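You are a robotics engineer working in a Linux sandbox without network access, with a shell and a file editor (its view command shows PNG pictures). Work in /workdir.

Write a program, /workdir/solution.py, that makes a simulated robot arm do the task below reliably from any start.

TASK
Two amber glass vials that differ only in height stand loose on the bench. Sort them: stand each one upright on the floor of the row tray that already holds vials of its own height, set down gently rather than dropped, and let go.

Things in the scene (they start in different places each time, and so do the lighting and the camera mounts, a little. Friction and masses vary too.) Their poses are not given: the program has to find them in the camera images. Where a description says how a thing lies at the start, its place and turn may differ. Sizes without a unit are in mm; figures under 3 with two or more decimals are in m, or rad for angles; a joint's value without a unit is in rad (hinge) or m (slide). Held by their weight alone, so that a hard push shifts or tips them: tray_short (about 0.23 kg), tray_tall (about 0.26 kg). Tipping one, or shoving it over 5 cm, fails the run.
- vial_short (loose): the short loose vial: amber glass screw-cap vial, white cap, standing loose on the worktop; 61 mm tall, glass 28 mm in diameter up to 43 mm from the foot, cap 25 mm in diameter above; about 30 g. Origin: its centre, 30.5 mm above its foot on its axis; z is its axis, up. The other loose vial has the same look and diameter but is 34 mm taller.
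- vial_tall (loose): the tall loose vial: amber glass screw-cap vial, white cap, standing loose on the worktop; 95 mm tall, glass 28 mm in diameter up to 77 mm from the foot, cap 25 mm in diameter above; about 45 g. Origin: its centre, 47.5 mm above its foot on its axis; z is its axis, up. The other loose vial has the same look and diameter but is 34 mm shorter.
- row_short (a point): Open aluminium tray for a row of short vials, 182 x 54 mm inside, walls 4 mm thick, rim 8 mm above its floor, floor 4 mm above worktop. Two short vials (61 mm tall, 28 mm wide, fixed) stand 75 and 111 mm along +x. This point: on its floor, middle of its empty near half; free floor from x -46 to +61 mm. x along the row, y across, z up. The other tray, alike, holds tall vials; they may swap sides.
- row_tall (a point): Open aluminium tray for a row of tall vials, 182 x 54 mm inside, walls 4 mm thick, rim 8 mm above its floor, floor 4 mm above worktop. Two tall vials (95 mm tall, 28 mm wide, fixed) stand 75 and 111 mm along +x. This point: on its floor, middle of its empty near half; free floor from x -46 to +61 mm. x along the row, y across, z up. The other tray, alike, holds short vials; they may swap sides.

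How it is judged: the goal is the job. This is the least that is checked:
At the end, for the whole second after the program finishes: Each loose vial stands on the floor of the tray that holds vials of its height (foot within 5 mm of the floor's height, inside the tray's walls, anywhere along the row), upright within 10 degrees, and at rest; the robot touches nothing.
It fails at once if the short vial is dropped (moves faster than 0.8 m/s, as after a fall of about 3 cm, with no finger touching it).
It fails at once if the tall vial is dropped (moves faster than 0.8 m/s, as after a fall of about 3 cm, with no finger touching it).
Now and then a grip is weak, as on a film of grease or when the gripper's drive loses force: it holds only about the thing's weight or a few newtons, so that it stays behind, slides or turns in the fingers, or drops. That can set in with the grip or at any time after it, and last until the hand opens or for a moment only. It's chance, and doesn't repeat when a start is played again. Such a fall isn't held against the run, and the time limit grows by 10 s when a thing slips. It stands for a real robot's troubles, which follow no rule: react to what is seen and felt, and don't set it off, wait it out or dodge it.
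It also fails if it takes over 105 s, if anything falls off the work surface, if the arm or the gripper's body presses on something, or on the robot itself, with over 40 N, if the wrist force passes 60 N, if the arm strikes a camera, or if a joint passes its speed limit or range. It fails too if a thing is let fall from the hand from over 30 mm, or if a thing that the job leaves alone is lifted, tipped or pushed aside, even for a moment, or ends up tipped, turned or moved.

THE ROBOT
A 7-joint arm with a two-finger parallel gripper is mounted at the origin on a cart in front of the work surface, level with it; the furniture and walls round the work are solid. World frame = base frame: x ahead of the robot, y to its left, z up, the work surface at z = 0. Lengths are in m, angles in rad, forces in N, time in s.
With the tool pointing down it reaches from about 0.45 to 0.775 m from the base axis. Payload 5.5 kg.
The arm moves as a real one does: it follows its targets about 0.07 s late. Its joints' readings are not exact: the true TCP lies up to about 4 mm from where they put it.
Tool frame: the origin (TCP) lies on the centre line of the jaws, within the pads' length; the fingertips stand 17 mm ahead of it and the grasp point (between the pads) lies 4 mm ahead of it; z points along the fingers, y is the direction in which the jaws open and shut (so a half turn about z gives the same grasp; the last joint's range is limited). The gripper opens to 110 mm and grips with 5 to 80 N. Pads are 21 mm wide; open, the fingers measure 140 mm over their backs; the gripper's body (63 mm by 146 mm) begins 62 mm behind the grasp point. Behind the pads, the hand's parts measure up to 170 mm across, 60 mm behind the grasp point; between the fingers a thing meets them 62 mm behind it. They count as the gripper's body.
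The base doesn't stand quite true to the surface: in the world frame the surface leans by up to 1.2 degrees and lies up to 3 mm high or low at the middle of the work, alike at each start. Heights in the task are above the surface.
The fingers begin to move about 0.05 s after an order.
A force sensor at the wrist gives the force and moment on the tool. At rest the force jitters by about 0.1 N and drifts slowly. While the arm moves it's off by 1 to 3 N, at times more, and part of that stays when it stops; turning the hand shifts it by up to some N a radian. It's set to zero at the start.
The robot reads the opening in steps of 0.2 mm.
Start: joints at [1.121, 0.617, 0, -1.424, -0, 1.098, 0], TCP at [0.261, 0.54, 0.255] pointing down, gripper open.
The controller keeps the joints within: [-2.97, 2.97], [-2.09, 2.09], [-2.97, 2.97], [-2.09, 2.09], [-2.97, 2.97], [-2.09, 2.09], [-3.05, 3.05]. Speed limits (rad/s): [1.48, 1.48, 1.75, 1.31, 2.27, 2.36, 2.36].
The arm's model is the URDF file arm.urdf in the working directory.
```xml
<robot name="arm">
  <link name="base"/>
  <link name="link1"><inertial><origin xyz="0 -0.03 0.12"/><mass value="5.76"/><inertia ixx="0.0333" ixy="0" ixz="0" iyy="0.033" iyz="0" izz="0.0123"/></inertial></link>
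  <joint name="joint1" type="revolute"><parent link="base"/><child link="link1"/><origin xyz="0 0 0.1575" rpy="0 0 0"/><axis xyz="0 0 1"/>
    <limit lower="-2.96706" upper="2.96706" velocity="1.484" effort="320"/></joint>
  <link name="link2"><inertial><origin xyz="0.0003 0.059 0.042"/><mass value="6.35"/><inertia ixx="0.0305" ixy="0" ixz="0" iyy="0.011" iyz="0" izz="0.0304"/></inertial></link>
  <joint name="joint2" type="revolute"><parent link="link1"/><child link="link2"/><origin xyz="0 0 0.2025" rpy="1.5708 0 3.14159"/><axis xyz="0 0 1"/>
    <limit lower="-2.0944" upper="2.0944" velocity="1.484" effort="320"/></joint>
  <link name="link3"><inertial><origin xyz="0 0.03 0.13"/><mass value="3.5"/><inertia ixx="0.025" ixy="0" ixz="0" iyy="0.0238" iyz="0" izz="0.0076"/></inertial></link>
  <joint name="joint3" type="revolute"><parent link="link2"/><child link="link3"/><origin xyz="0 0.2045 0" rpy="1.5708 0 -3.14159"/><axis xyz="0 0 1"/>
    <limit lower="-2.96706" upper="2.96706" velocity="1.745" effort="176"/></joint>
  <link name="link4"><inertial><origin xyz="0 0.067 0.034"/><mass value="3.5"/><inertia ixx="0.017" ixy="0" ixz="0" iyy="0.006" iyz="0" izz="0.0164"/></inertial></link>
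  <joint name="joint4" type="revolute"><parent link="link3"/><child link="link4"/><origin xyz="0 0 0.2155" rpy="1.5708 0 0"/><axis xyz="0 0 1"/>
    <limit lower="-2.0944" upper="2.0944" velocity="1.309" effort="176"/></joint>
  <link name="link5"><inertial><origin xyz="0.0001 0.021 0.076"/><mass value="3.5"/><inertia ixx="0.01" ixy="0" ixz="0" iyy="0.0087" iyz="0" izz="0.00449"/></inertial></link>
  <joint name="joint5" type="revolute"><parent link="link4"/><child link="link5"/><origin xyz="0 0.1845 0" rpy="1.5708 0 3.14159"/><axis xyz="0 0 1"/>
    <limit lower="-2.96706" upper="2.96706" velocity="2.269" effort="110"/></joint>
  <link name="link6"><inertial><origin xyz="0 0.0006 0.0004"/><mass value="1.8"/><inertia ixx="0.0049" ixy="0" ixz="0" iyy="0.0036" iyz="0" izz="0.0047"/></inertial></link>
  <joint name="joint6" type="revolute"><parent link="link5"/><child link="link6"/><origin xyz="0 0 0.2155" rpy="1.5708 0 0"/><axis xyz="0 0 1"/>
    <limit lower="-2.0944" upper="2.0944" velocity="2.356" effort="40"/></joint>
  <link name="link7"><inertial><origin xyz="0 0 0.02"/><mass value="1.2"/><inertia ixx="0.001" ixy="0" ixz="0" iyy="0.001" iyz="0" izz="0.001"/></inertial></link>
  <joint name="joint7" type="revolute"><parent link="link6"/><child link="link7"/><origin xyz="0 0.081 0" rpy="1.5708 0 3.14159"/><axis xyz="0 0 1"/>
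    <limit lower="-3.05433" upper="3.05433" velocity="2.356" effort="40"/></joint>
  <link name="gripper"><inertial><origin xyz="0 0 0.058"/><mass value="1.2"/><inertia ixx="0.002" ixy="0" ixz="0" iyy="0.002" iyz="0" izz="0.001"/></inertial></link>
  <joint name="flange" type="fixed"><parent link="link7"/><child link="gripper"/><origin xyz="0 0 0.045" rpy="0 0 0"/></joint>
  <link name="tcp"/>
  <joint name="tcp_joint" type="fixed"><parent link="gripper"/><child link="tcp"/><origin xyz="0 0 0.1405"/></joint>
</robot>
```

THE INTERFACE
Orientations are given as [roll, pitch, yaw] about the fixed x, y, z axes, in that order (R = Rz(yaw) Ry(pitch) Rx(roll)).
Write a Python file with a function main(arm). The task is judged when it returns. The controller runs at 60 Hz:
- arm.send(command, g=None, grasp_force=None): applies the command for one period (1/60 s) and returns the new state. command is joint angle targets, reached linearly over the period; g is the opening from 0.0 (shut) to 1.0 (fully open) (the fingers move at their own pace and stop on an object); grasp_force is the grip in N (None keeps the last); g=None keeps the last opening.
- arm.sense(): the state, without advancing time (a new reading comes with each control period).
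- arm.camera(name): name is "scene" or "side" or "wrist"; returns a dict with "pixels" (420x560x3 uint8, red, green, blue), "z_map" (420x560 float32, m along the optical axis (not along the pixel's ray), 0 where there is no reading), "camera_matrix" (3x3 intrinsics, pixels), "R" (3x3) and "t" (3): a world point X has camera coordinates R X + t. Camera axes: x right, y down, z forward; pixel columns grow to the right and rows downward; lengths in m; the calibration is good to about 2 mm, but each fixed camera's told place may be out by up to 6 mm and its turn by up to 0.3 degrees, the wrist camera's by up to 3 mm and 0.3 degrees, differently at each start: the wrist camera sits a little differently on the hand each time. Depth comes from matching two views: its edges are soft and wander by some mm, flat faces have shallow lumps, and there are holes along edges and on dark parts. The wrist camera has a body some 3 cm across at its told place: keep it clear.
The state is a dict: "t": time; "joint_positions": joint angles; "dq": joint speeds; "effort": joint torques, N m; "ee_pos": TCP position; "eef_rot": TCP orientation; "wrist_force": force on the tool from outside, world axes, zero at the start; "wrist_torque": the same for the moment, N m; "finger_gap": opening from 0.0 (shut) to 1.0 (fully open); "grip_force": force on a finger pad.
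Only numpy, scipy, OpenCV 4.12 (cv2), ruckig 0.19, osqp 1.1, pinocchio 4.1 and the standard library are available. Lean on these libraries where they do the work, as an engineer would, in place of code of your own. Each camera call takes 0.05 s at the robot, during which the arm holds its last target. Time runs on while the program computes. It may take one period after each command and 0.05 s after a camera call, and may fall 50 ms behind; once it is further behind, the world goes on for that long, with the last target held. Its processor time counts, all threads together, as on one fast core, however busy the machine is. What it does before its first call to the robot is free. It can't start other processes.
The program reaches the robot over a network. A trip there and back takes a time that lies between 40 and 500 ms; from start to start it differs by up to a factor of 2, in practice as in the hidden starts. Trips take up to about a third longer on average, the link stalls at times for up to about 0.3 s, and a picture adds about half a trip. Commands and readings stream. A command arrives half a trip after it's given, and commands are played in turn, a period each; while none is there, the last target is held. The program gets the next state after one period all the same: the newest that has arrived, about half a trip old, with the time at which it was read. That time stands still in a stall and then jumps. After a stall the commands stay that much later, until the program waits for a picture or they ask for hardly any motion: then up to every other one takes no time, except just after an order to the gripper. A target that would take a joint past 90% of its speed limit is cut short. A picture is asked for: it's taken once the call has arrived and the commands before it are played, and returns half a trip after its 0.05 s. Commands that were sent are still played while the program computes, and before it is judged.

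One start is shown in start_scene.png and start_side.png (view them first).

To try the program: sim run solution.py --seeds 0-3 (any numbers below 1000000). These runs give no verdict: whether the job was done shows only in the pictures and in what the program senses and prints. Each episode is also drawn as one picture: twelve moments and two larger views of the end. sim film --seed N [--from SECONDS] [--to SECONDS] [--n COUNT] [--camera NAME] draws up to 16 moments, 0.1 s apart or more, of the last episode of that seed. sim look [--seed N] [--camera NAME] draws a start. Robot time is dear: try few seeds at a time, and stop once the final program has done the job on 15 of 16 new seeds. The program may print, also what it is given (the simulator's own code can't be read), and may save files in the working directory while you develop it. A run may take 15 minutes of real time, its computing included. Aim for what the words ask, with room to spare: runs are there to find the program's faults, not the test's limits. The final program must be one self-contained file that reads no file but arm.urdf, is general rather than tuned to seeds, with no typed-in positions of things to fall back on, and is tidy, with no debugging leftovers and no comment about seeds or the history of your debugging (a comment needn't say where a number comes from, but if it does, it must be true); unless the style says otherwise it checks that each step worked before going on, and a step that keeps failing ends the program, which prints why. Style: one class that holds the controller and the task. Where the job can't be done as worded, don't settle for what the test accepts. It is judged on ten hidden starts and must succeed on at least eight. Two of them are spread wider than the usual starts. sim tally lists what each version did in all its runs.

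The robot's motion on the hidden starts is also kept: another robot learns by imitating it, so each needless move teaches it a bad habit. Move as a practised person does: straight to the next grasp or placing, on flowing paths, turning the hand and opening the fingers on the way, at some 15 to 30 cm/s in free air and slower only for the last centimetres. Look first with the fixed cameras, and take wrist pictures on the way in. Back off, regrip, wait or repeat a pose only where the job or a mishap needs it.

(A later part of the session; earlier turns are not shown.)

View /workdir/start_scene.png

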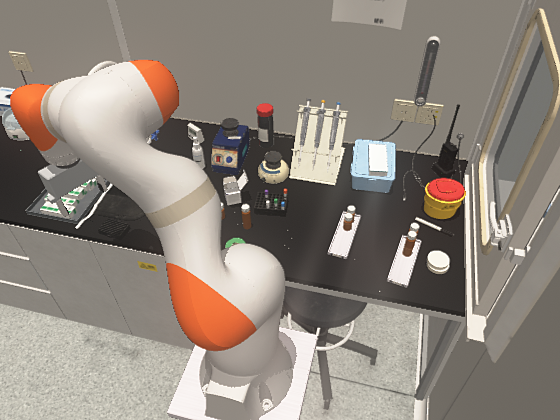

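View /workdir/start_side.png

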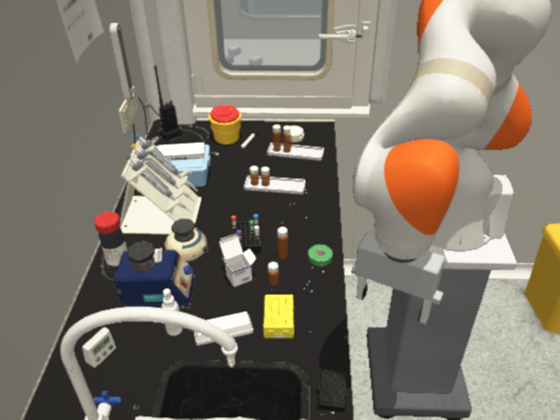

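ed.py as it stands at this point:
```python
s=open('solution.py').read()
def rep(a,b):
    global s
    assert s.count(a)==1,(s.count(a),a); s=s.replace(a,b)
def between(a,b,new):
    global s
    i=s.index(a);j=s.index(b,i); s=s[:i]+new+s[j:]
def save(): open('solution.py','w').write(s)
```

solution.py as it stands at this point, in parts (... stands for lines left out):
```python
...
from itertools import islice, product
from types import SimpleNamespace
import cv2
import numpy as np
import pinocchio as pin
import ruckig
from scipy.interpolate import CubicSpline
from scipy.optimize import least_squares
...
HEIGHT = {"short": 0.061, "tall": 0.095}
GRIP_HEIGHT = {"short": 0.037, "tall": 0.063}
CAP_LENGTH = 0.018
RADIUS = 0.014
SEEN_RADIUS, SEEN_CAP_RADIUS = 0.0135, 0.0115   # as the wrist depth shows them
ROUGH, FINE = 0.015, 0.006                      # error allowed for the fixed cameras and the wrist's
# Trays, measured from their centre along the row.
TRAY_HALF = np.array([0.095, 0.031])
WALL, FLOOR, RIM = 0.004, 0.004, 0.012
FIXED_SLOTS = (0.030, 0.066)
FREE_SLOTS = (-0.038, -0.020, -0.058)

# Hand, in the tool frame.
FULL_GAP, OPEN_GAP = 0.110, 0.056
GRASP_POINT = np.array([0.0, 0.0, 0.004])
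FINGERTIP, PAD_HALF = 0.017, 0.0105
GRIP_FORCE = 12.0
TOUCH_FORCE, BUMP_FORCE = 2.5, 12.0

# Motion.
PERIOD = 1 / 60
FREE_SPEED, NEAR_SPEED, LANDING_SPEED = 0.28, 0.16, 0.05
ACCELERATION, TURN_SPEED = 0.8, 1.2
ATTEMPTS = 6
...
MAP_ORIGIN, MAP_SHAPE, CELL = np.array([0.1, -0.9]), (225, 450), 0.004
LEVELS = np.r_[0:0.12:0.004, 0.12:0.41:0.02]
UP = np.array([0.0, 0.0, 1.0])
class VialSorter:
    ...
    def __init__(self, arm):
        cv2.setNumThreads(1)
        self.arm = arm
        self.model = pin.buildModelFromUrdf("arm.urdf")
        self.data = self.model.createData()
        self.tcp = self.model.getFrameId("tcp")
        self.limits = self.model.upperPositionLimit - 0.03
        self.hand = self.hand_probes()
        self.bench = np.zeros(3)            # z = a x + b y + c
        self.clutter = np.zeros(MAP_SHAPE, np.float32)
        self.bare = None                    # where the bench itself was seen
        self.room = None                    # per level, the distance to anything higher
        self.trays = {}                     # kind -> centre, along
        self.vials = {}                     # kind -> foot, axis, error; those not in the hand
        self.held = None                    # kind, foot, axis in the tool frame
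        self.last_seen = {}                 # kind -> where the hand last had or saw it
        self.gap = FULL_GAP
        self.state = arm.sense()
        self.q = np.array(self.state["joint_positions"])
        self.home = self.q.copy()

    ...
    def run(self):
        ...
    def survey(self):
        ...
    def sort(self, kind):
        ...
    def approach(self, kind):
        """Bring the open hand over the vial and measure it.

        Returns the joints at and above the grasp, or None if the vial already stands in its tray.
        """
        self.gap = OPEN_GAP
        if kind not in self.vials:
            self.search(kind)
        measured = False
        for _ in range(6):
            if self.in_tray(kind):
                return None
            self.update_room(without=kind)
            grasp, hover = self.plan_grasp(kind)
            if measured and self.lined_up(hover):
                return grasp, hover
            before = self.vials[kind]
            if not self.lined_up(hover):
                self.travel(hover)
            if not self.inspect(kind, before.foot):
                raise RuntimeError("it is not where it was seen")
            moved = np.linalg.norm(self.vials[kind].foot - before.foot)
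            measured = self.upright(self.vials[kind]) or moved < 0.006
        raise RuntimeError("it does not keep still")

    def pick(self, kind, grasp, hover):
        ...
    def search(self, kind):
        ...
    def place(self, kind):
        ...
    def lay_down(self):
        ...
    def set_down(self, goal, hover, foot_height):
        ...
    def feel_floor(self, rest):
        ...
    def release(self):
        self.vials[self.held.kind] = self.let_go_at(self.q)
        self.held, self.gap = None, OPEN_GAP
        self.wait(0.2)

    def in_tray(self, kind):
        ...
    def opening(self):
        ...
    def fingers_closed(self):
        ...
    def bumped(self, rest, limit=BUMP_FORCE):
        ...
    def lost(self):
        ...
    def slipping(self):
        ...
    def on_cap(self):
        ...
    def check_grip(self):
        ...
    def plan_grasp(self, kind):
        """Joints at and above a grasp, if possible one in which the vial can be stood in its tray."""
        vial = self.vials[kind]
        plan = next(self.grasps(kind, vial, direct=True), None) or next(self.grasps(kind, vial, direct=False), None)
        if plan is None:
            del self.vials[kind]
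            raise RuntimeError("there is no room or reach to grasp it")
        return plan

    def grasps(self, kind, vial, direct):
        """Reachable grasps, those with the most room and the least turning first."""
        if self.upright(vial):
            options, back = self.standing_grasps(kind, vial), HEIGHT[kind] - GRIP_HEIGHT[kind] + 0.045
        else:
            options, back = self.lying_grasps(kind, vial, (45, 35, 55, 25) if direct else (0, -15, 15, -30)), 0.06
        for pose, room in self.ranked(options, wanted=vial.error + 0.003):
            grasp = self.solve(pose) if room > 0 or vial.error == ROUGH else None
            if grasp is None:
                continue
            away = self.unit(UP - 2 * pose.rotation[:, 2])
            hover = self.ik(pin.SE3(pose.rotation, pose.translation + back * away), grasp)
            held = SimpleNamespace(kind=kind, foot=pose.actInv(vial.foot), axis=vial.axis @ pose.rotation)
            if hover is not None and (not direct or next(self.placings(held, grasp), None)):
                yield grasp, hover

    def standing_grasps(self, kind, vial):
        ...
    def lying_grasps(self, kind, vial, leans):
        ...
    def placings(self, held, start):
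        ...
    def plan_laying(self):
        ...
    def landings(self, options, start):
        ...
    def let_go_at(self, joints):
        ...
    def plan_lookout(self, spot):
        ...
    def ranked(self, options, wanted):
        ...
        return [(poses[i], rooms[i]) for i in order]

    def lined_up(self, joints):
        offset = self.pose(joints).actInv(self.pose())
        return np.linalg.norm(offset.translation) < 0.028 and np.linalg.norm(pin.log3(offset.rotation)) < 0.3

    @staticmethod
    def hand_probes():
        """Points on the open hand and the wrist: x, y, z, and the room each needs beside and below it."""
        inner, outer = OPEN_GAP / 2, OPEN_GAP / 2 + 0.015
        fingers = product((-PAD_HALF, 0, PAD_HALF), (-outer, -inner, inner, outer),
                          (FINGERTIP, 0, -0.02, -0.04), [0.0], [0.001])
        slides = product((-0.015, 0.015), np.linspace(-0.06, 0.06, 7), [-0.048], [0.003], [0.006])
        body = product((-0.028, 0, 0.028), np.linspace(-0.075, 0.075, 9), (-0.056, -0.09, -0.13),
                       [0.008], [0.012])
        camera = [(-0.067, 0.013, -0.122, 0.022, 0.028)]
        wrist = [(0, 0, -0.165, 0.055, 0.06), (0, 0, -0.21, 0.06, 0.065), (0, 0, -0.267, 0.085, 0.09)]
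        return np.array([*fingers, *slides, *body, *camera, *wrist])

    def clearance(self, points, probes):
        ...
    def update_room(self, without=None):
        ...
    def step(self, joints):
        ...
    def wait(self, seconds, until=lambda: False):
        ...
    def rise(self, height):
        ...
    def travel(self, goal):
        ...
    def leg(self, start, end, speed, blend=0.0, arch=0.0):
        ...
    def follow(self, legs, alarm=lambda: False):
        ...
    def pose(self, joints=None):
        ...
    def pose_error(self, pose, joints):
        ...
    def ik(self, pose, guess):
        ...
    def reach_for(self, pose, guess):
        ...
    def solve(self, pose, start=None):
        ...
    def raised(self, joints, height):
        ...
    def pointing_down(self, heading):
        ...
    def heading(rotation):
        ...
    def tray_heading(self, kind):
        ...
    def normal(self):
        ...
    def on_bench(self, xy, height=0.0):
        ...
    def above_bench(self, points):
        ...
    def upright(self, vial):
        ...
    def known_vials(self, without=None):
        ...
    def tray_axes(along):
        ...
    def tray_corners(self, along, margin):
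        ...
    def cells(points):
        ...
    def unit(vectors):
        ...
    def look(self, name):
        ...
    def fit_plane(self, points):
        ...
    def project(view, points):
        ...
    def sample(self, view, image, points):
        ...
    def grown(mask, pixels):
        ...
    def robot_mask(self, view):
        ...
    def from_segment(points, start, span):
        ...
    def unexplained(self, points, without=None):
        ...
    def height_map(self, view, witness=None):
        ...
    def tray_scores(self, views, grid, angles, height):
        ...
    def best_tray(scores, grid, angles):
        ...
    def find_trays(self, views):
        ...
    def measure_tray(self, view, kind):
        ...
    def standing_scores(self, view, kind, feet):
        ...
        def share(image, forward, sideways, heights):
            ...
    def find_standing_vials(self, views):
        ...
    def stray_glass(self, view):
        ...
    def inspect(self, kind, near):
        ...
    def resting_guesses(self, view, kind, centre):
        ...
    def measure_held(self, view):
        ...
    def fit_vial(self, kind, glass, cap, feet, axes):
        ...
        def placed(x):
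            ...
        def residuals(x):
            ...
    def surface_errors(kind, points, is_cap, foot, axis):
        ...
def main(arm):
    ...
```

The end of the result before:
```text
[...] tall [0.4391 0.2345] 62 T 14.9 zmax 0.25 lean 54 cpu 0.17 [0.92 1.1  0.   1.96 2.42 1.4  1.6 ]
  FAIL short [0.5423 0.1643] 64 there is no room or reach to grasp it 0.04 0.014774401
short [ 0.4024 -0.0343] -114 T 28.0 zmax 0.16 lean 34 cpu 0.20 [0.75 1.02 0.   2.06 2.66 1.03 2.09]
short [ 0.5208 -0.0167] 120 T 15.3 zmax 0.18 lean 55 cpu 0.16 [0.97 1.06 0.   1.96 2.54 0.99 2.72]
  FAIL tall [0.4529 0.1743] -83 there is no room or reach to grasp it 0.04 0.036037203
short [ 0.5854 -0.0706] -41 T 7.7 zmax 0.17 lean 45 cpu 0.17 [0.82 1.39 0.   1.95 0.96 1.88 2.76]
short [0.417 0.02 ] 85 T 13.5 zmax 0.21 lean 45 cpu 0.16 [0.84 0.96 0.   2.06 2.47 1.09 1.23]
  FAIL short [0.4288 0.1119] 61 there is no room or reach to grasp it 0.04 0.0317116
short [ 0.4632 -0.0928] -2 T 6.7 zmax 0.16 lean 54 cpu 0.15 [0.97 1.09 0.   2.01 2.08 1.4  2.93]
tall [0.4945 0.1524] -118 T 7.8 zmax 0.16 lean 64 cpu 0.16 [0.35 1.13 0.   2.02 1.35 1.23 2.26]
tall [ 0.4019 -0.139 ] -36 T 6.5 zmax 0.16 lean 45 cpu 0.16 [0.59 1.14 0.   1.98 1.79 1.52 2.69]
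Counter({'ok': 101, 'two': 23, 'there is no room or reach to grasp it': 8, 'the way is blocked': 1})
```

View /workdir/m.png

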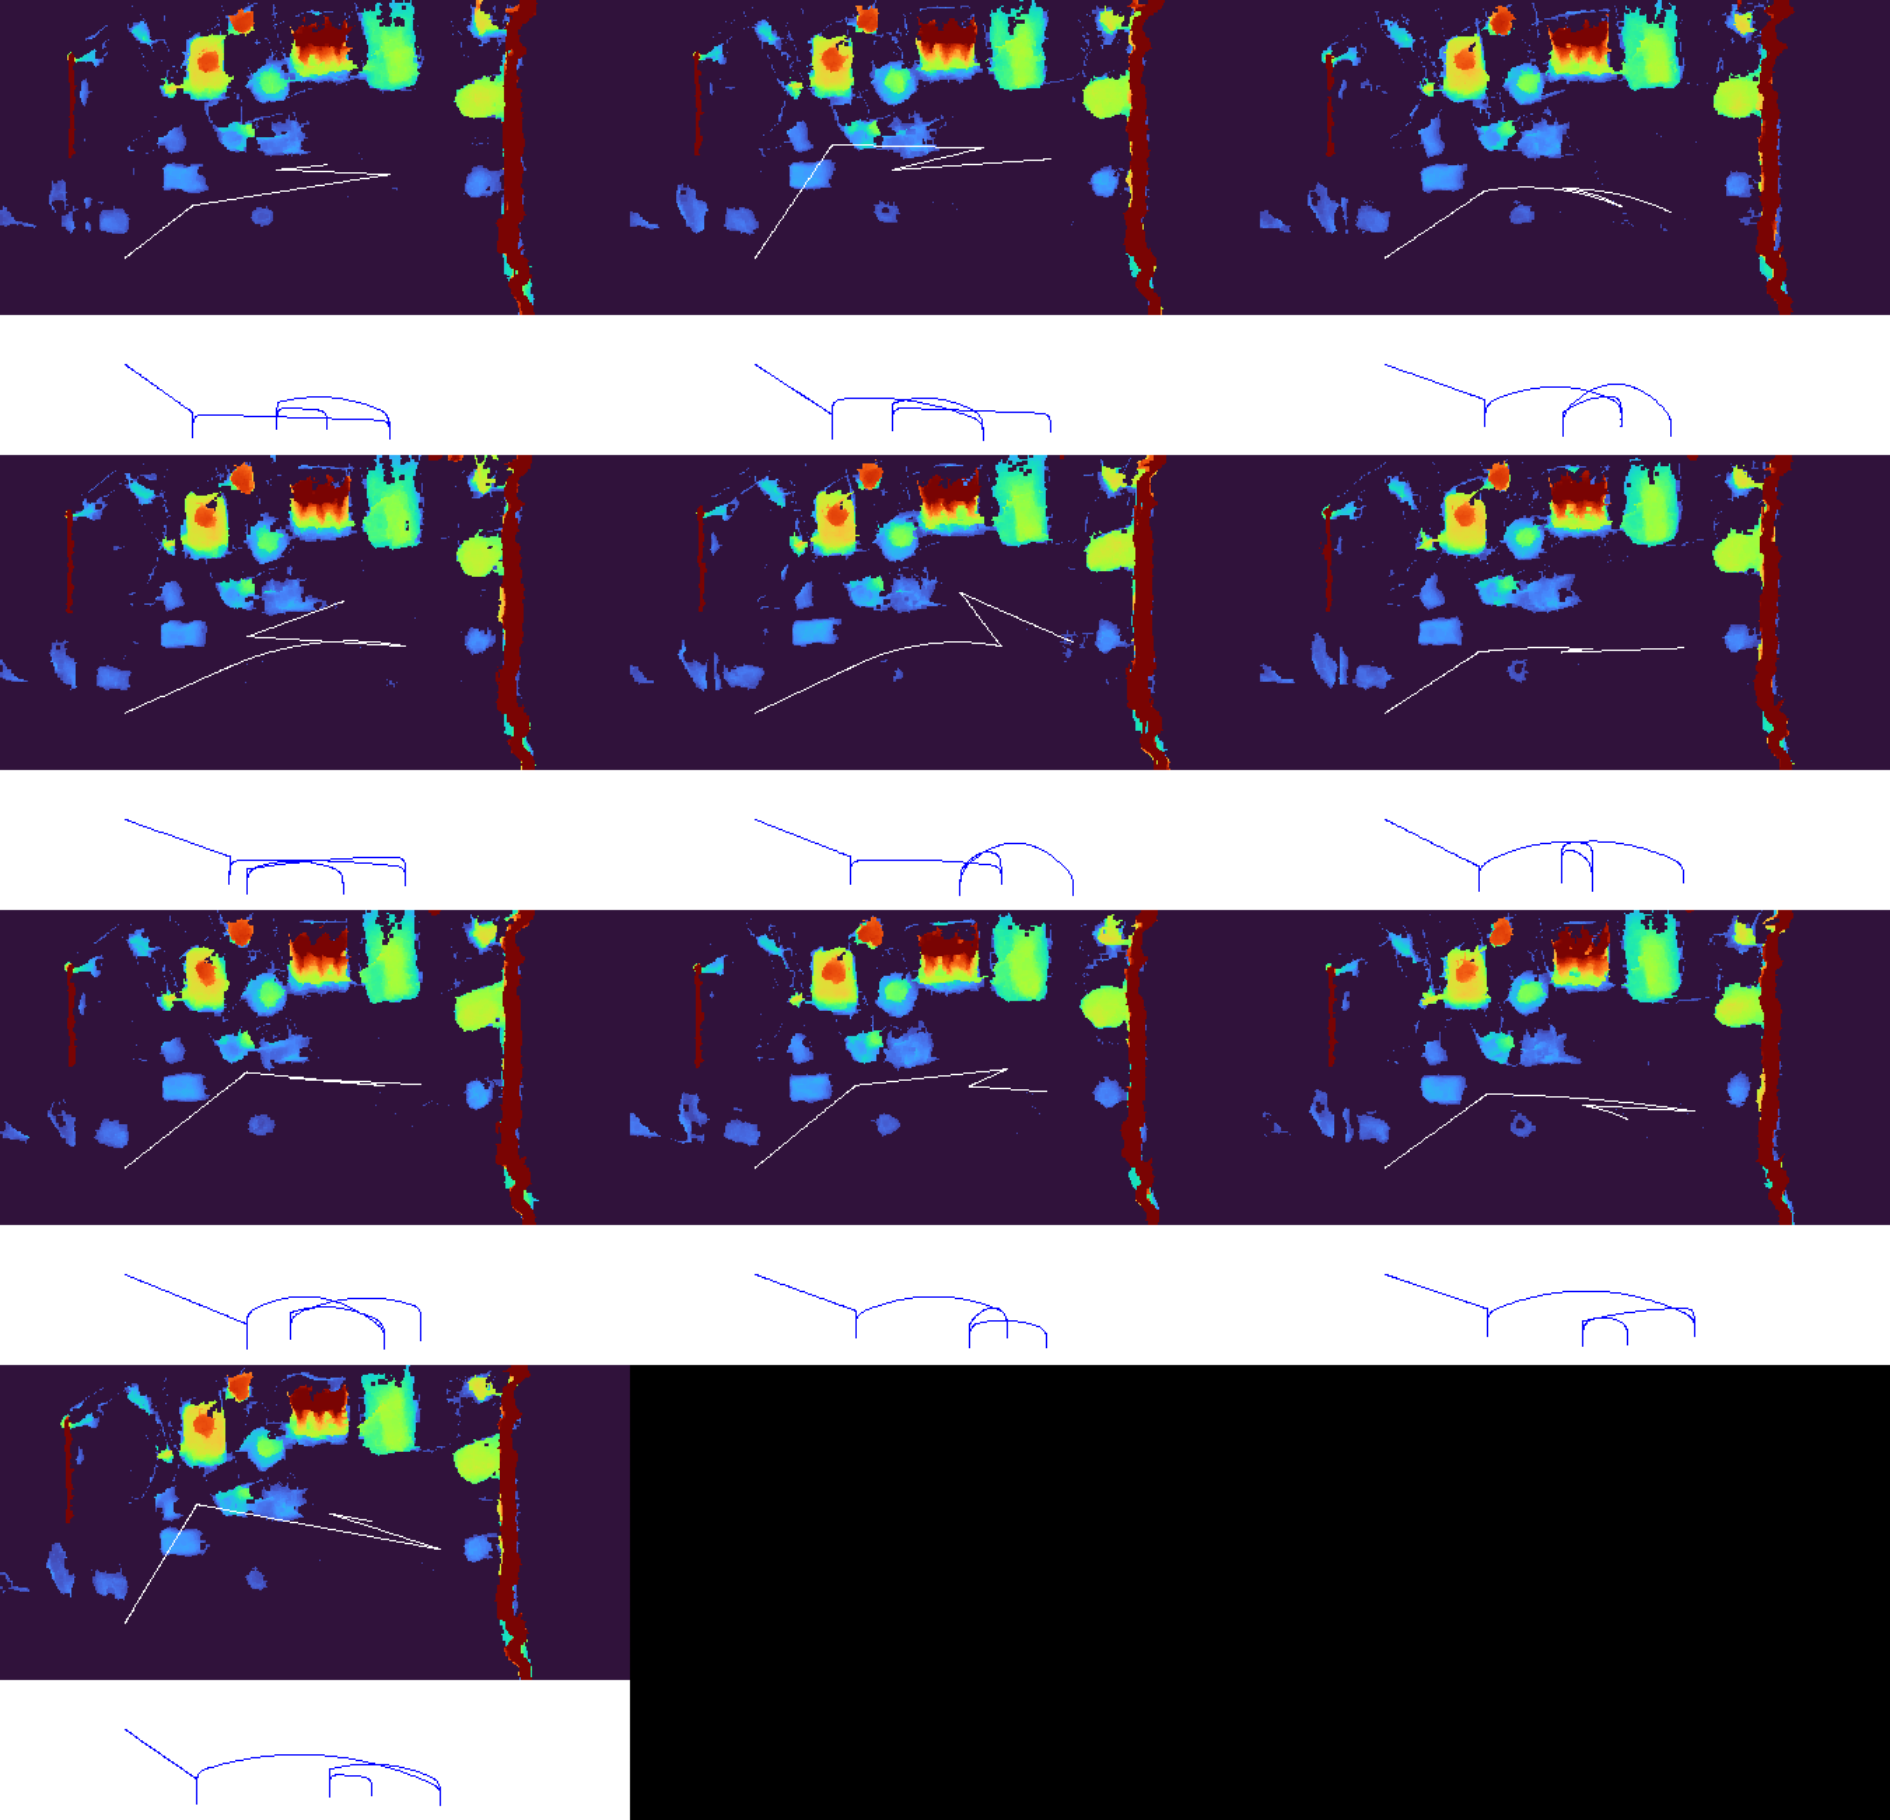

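```bash
cd /workdir; cat > e3.py <<'E'
from ed import *
rep("FULL_GAP, OPEN_GAP = 0.110, 0.056","FULL_GAP, OPEN_GAP, NARROW_GAP = 0.110, 0.056, 0.040")
rep("        self.hand = self.hand_probes()\n","        self.open_gap = OPEN_GAP\n        self.hand = self.hand_probes(OPEN_GAP)\n")
rep("def hand_probes():","def hand_probes(gap):")
rep("OPEN_GAP / 2, OPEN_GAP / 2 + 0.015","gap / 2, gap / 2 + 0.015")
between("        vial = self.vials[kind]\n        plan = next(","    def grasps(",'''        for direct, gap in product((True, False), (OPEN_GAP, NARROW_GAP)):
            self.open_gap, self.hand = gap, self.hand_probes(gap)
            plan = next(self.grasps(kind, self.vials[kind], direct), None)
            if plan is not None:
                return plan
        del self.vials[kind]
        raise RuntimeError("there is no room or reach to grasp it")

''')
rep("        self.gap = OPEN_GAP\n","        self.gap = self.open_gap\n")
rep("self.plan_grasp(kind)\n","self.plan_grasp(kind)\n            self.gap = self.open_gap\n")
rep("None, OPEN_GAP","None, self.open_gap")
save()
E
python3 e3.py
cat > fault.py <<'E'

_send=Rec.send
def send(s,q,g,f):
    if not hasattr(s,'n'):
        r=np.random.default_rng(int(abs(s.ev[1][1]['t'][0])*1e7)); s.n=0; s.at=r.integers(45,130); s.which=r.integers(1,3); s.k=0; s.g=1
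    if g==0 and s.g>0: s.k+=1; s.n=0
    s.g=g; s.n+=1
    if g==0 and s.k==s.which and s.at<=s.n<s.at+14:
        if s.n==s.at: print('  FAULT',s.ev[-1][1]['t'])
        g=0.29
    return _send(s,q,g,f)
Rec.send=send
_insp=Dev.inspect
def insp(s,k,n):
    r=_insp(s,k,n); v=s.vials.get(k); print('  inspect %.1f'%s.state['t'],k,v and (v.foot.round(3),v.axis.round(2))); return r
Dev.inspect=insp
E
cat solution.py hook.py fault.py > devf.py; sim run devf.py --seeds 4-7
```

```text
seed 4: stopped at 8.92 s: the program stopped with an error, or used up its computing time (8.92 s, 0.44 s of it while the program computed)
  peaks (forces smoothed over 0.04 s; joint_speed as a share of its limit): {'wrist_N': 3.36, 'joint_speed': 0.34}
  printed:
    Traceback (most recent call last):
      File "/workdir/devf.py", line 990, in main
        try: Dev(r).run()
             ~~~~~~~~~~^^
      File "/workdir/devf.py", line 83, in run
        self.sort(kind)
        ~~~~~~~~~^^^^^^
      File "/workdir/devf.py", line 107, in sort
        plan = self.approach(kind)
      File "/workdir/devf.py", line 125, in approach
        self.search(kind)
        ~~~~~~~~~~~^^^^^^
      File "/workdir/devf.py", line 174, in search
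        self.travel(self.plan_lookout(spot))
                    ~~~~~~~~~~~~~~~~~^^^^^^
      File "/workdir/devf.py", line 387, in plan_lookout
        joints = self.solve(pin.SE3(self.pointing_down(np.arctan2(spot[1], spot[0])), position))
                                    ~~~~~~~~~~~~~~~~~~^^^^^^^^^^^^^^^^^^^^^^^^^^^^^^
      File "/workdir/devf.py", line 603, in pointing_down
        return tilt @ pin.rpy.rpyToMatrix(np.pi, 0, heading + np.pi)
                      ~~~~~~~~~~~~~~~~~~~^^^^^^^^^^^^^^^^^^^^^^^^^^^
    Boost.Python.ArgumentError: Python argument types in
        None.rpyToMatrix(float, int, numpy.float32)
    did not match C++ signature:
        rpyToMatrix(Eigen::MatrixBase<Eigen::Matrix<double, 3, 1, 0, 3, 1> > rpy)
        rpyToMatrix(double roll, double pitch, double yaw)
      inspect 4.0 short (array([0.531, 0.189, 0.002]), array([ 0.02, -0.01,  1.  ]))
      FAULT 6.2667
    The short vial, at 7.1 s: it slipped out of the fingers.
      inspect 7.7 short None
    data/run_365570762.pkl
seed 5: stopped at 7.79 s: the program stopped with an error, or used up its computing time (7.79 s, 0.44 s of it while the program computed)
  peaks (forces smoothed over 0.04 s; joint_speed as a share of its limit): {'wrist_N': 5.62, 'joint_speed': 0.43}
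  printed:
    Traceback (most recent call last):
      File "/workdir/devf.py", line 990, in main
        try: Dev(r).run()
             ~~~~~~~~~~^^
      File "/workdir/devf.py", line 83, in run
        self.sort(kind)
        ~~~~~~~~~^^^^^^
      File "/workdir/devf.py", line 111, in sort
        self.place(kind)
        ~~~~~~~~~~^^^^^^
      File "/workdir/devf.py", line 195, in place
        self.set_down(goal, hover, FLOOR)
        ~~~~~~~~~~~~~^^^^^^^^^^^^^^^^^^^^
    TypeError: Dev.set_down() takes 3 positional arguments but 4 were given
      inspect 3.3 tall (array([0.389, 0.271, 0.007]), array([ 0.02, -0.01,  1.  ]))
    data/run_539462921.pkl
seed 6: ran (10.87 s, 0.8 s of it while the program computed)
  peaks (forces smoothed over 0.04 s; joint_speed as a share of its limit): {'wrist_N': 3.53, 'joint_speed': 0.38}
  printed:
      inspect 3.5 short (array([0.431, 0.266, 0.008]), array([ 0.02, -0.01,  1.  ]))
      FAULT 5.4083
    The short vial, at 6.3 s: it slipped out of the fingers.
      inspect 6.9 short (array([0.437, 0.294, 0.022]), array([-0.07,  1.  ,  0.03]))
    The short vial, at 6.9 s: there is no room or reach to grasp it.
      inspect 7.5 short (array([0.436, 0.294, 0.022]), array([-0.05,  1.  ,  0.02]))
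    The short vial, at 7.5 s: there is no room or reach to grasp it.
      inspect 8.1 short (array([0.437, 0.294, 0.022]), array([-0.07,  1.  ,  0.02]))
    The short vial, at 8.1 s: there is no room or reach to grasp it.
      inspect 8.7 short (array([0.436, 0.294, 0.022]), array([-0.06,  1.  ,  0.01]))
    The short vial, at 8.7 s: there is no room or reach to grasp it.
      inspect 9.3 short (array([0.436, 0.294, 0.022]), array([-0.05,  1.  ,  0.03]))
    The short vial, at 9.3 s: there is no room or reach to grasp it.
    Stopped: the short vial is not sorted after 6 attempts
    data/run_465999526.pkl
seed 7: stopped at 12.19 s: the program stopped with an error, or used up its computing time (12.19 s, 0.78 s of it while the program computed)
  peaks (forces smoothed over 0.04 s; joint_speed as a share of its limit): {'wrist_N': 4.74, 'joint_speed': 0.54}
  printed:
    Traceback (most recent call last):
      File "/workdir/devf.py", line 990, in main
        try: Dev(r).run()
             ~~~~~~~~~~^^
      File "/workdir/devf.py", line 83, in run
        self.sort(kind)
        ~~~~~~~~~^^^^^^
      File "/workdir/devf.py", line 111, in sort
        self.place(kind)
        ~~~~~~~~~~^^^^^^
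      File "/workdir/devf.py", line 184, in place
        self.lay_down()
        ~~~~~~~~~~~~~^^
      File "/workdir/devf.py", line 207, in lay_down
        self.set_down(goal, hover, RADIUS)
        ~~~~~~~~~~~~~^^^^^^^^^^^^^^^^^^^^^
    TypeError: Dev.set_down() takes 3 positional arguments but 4 were given
      inspect 3.5 tall (array([0.494, 0.251, 0.004]), array([ 0.02, -0.01,  1.  ]))
      FAULT 6.2
    The tall vial, at 7.0 s: it slipped out of the fingers.
      inspect 7.4 tall (array([ 0.528, -0.05 ,  0.014]), array([ 0.19, -0.98, -0.01]))
      inspect 9.7 tall (array([ 0.53 , -0.05 ,  0.015]), array([ 0.19, -0.98, -0.01]))
    data/run_743692340.pkl
seed 4 drawn, picture: /workdir/pics/film_21_4.png
seed 5 drawn, picture: /workdir/pics/film_21_5.png
seed 6 drawn, picture: /workdir/pics/film_21_6.png
seed 7 drawn, picture: /workdir/pics/film_21_7.png
4 run
```

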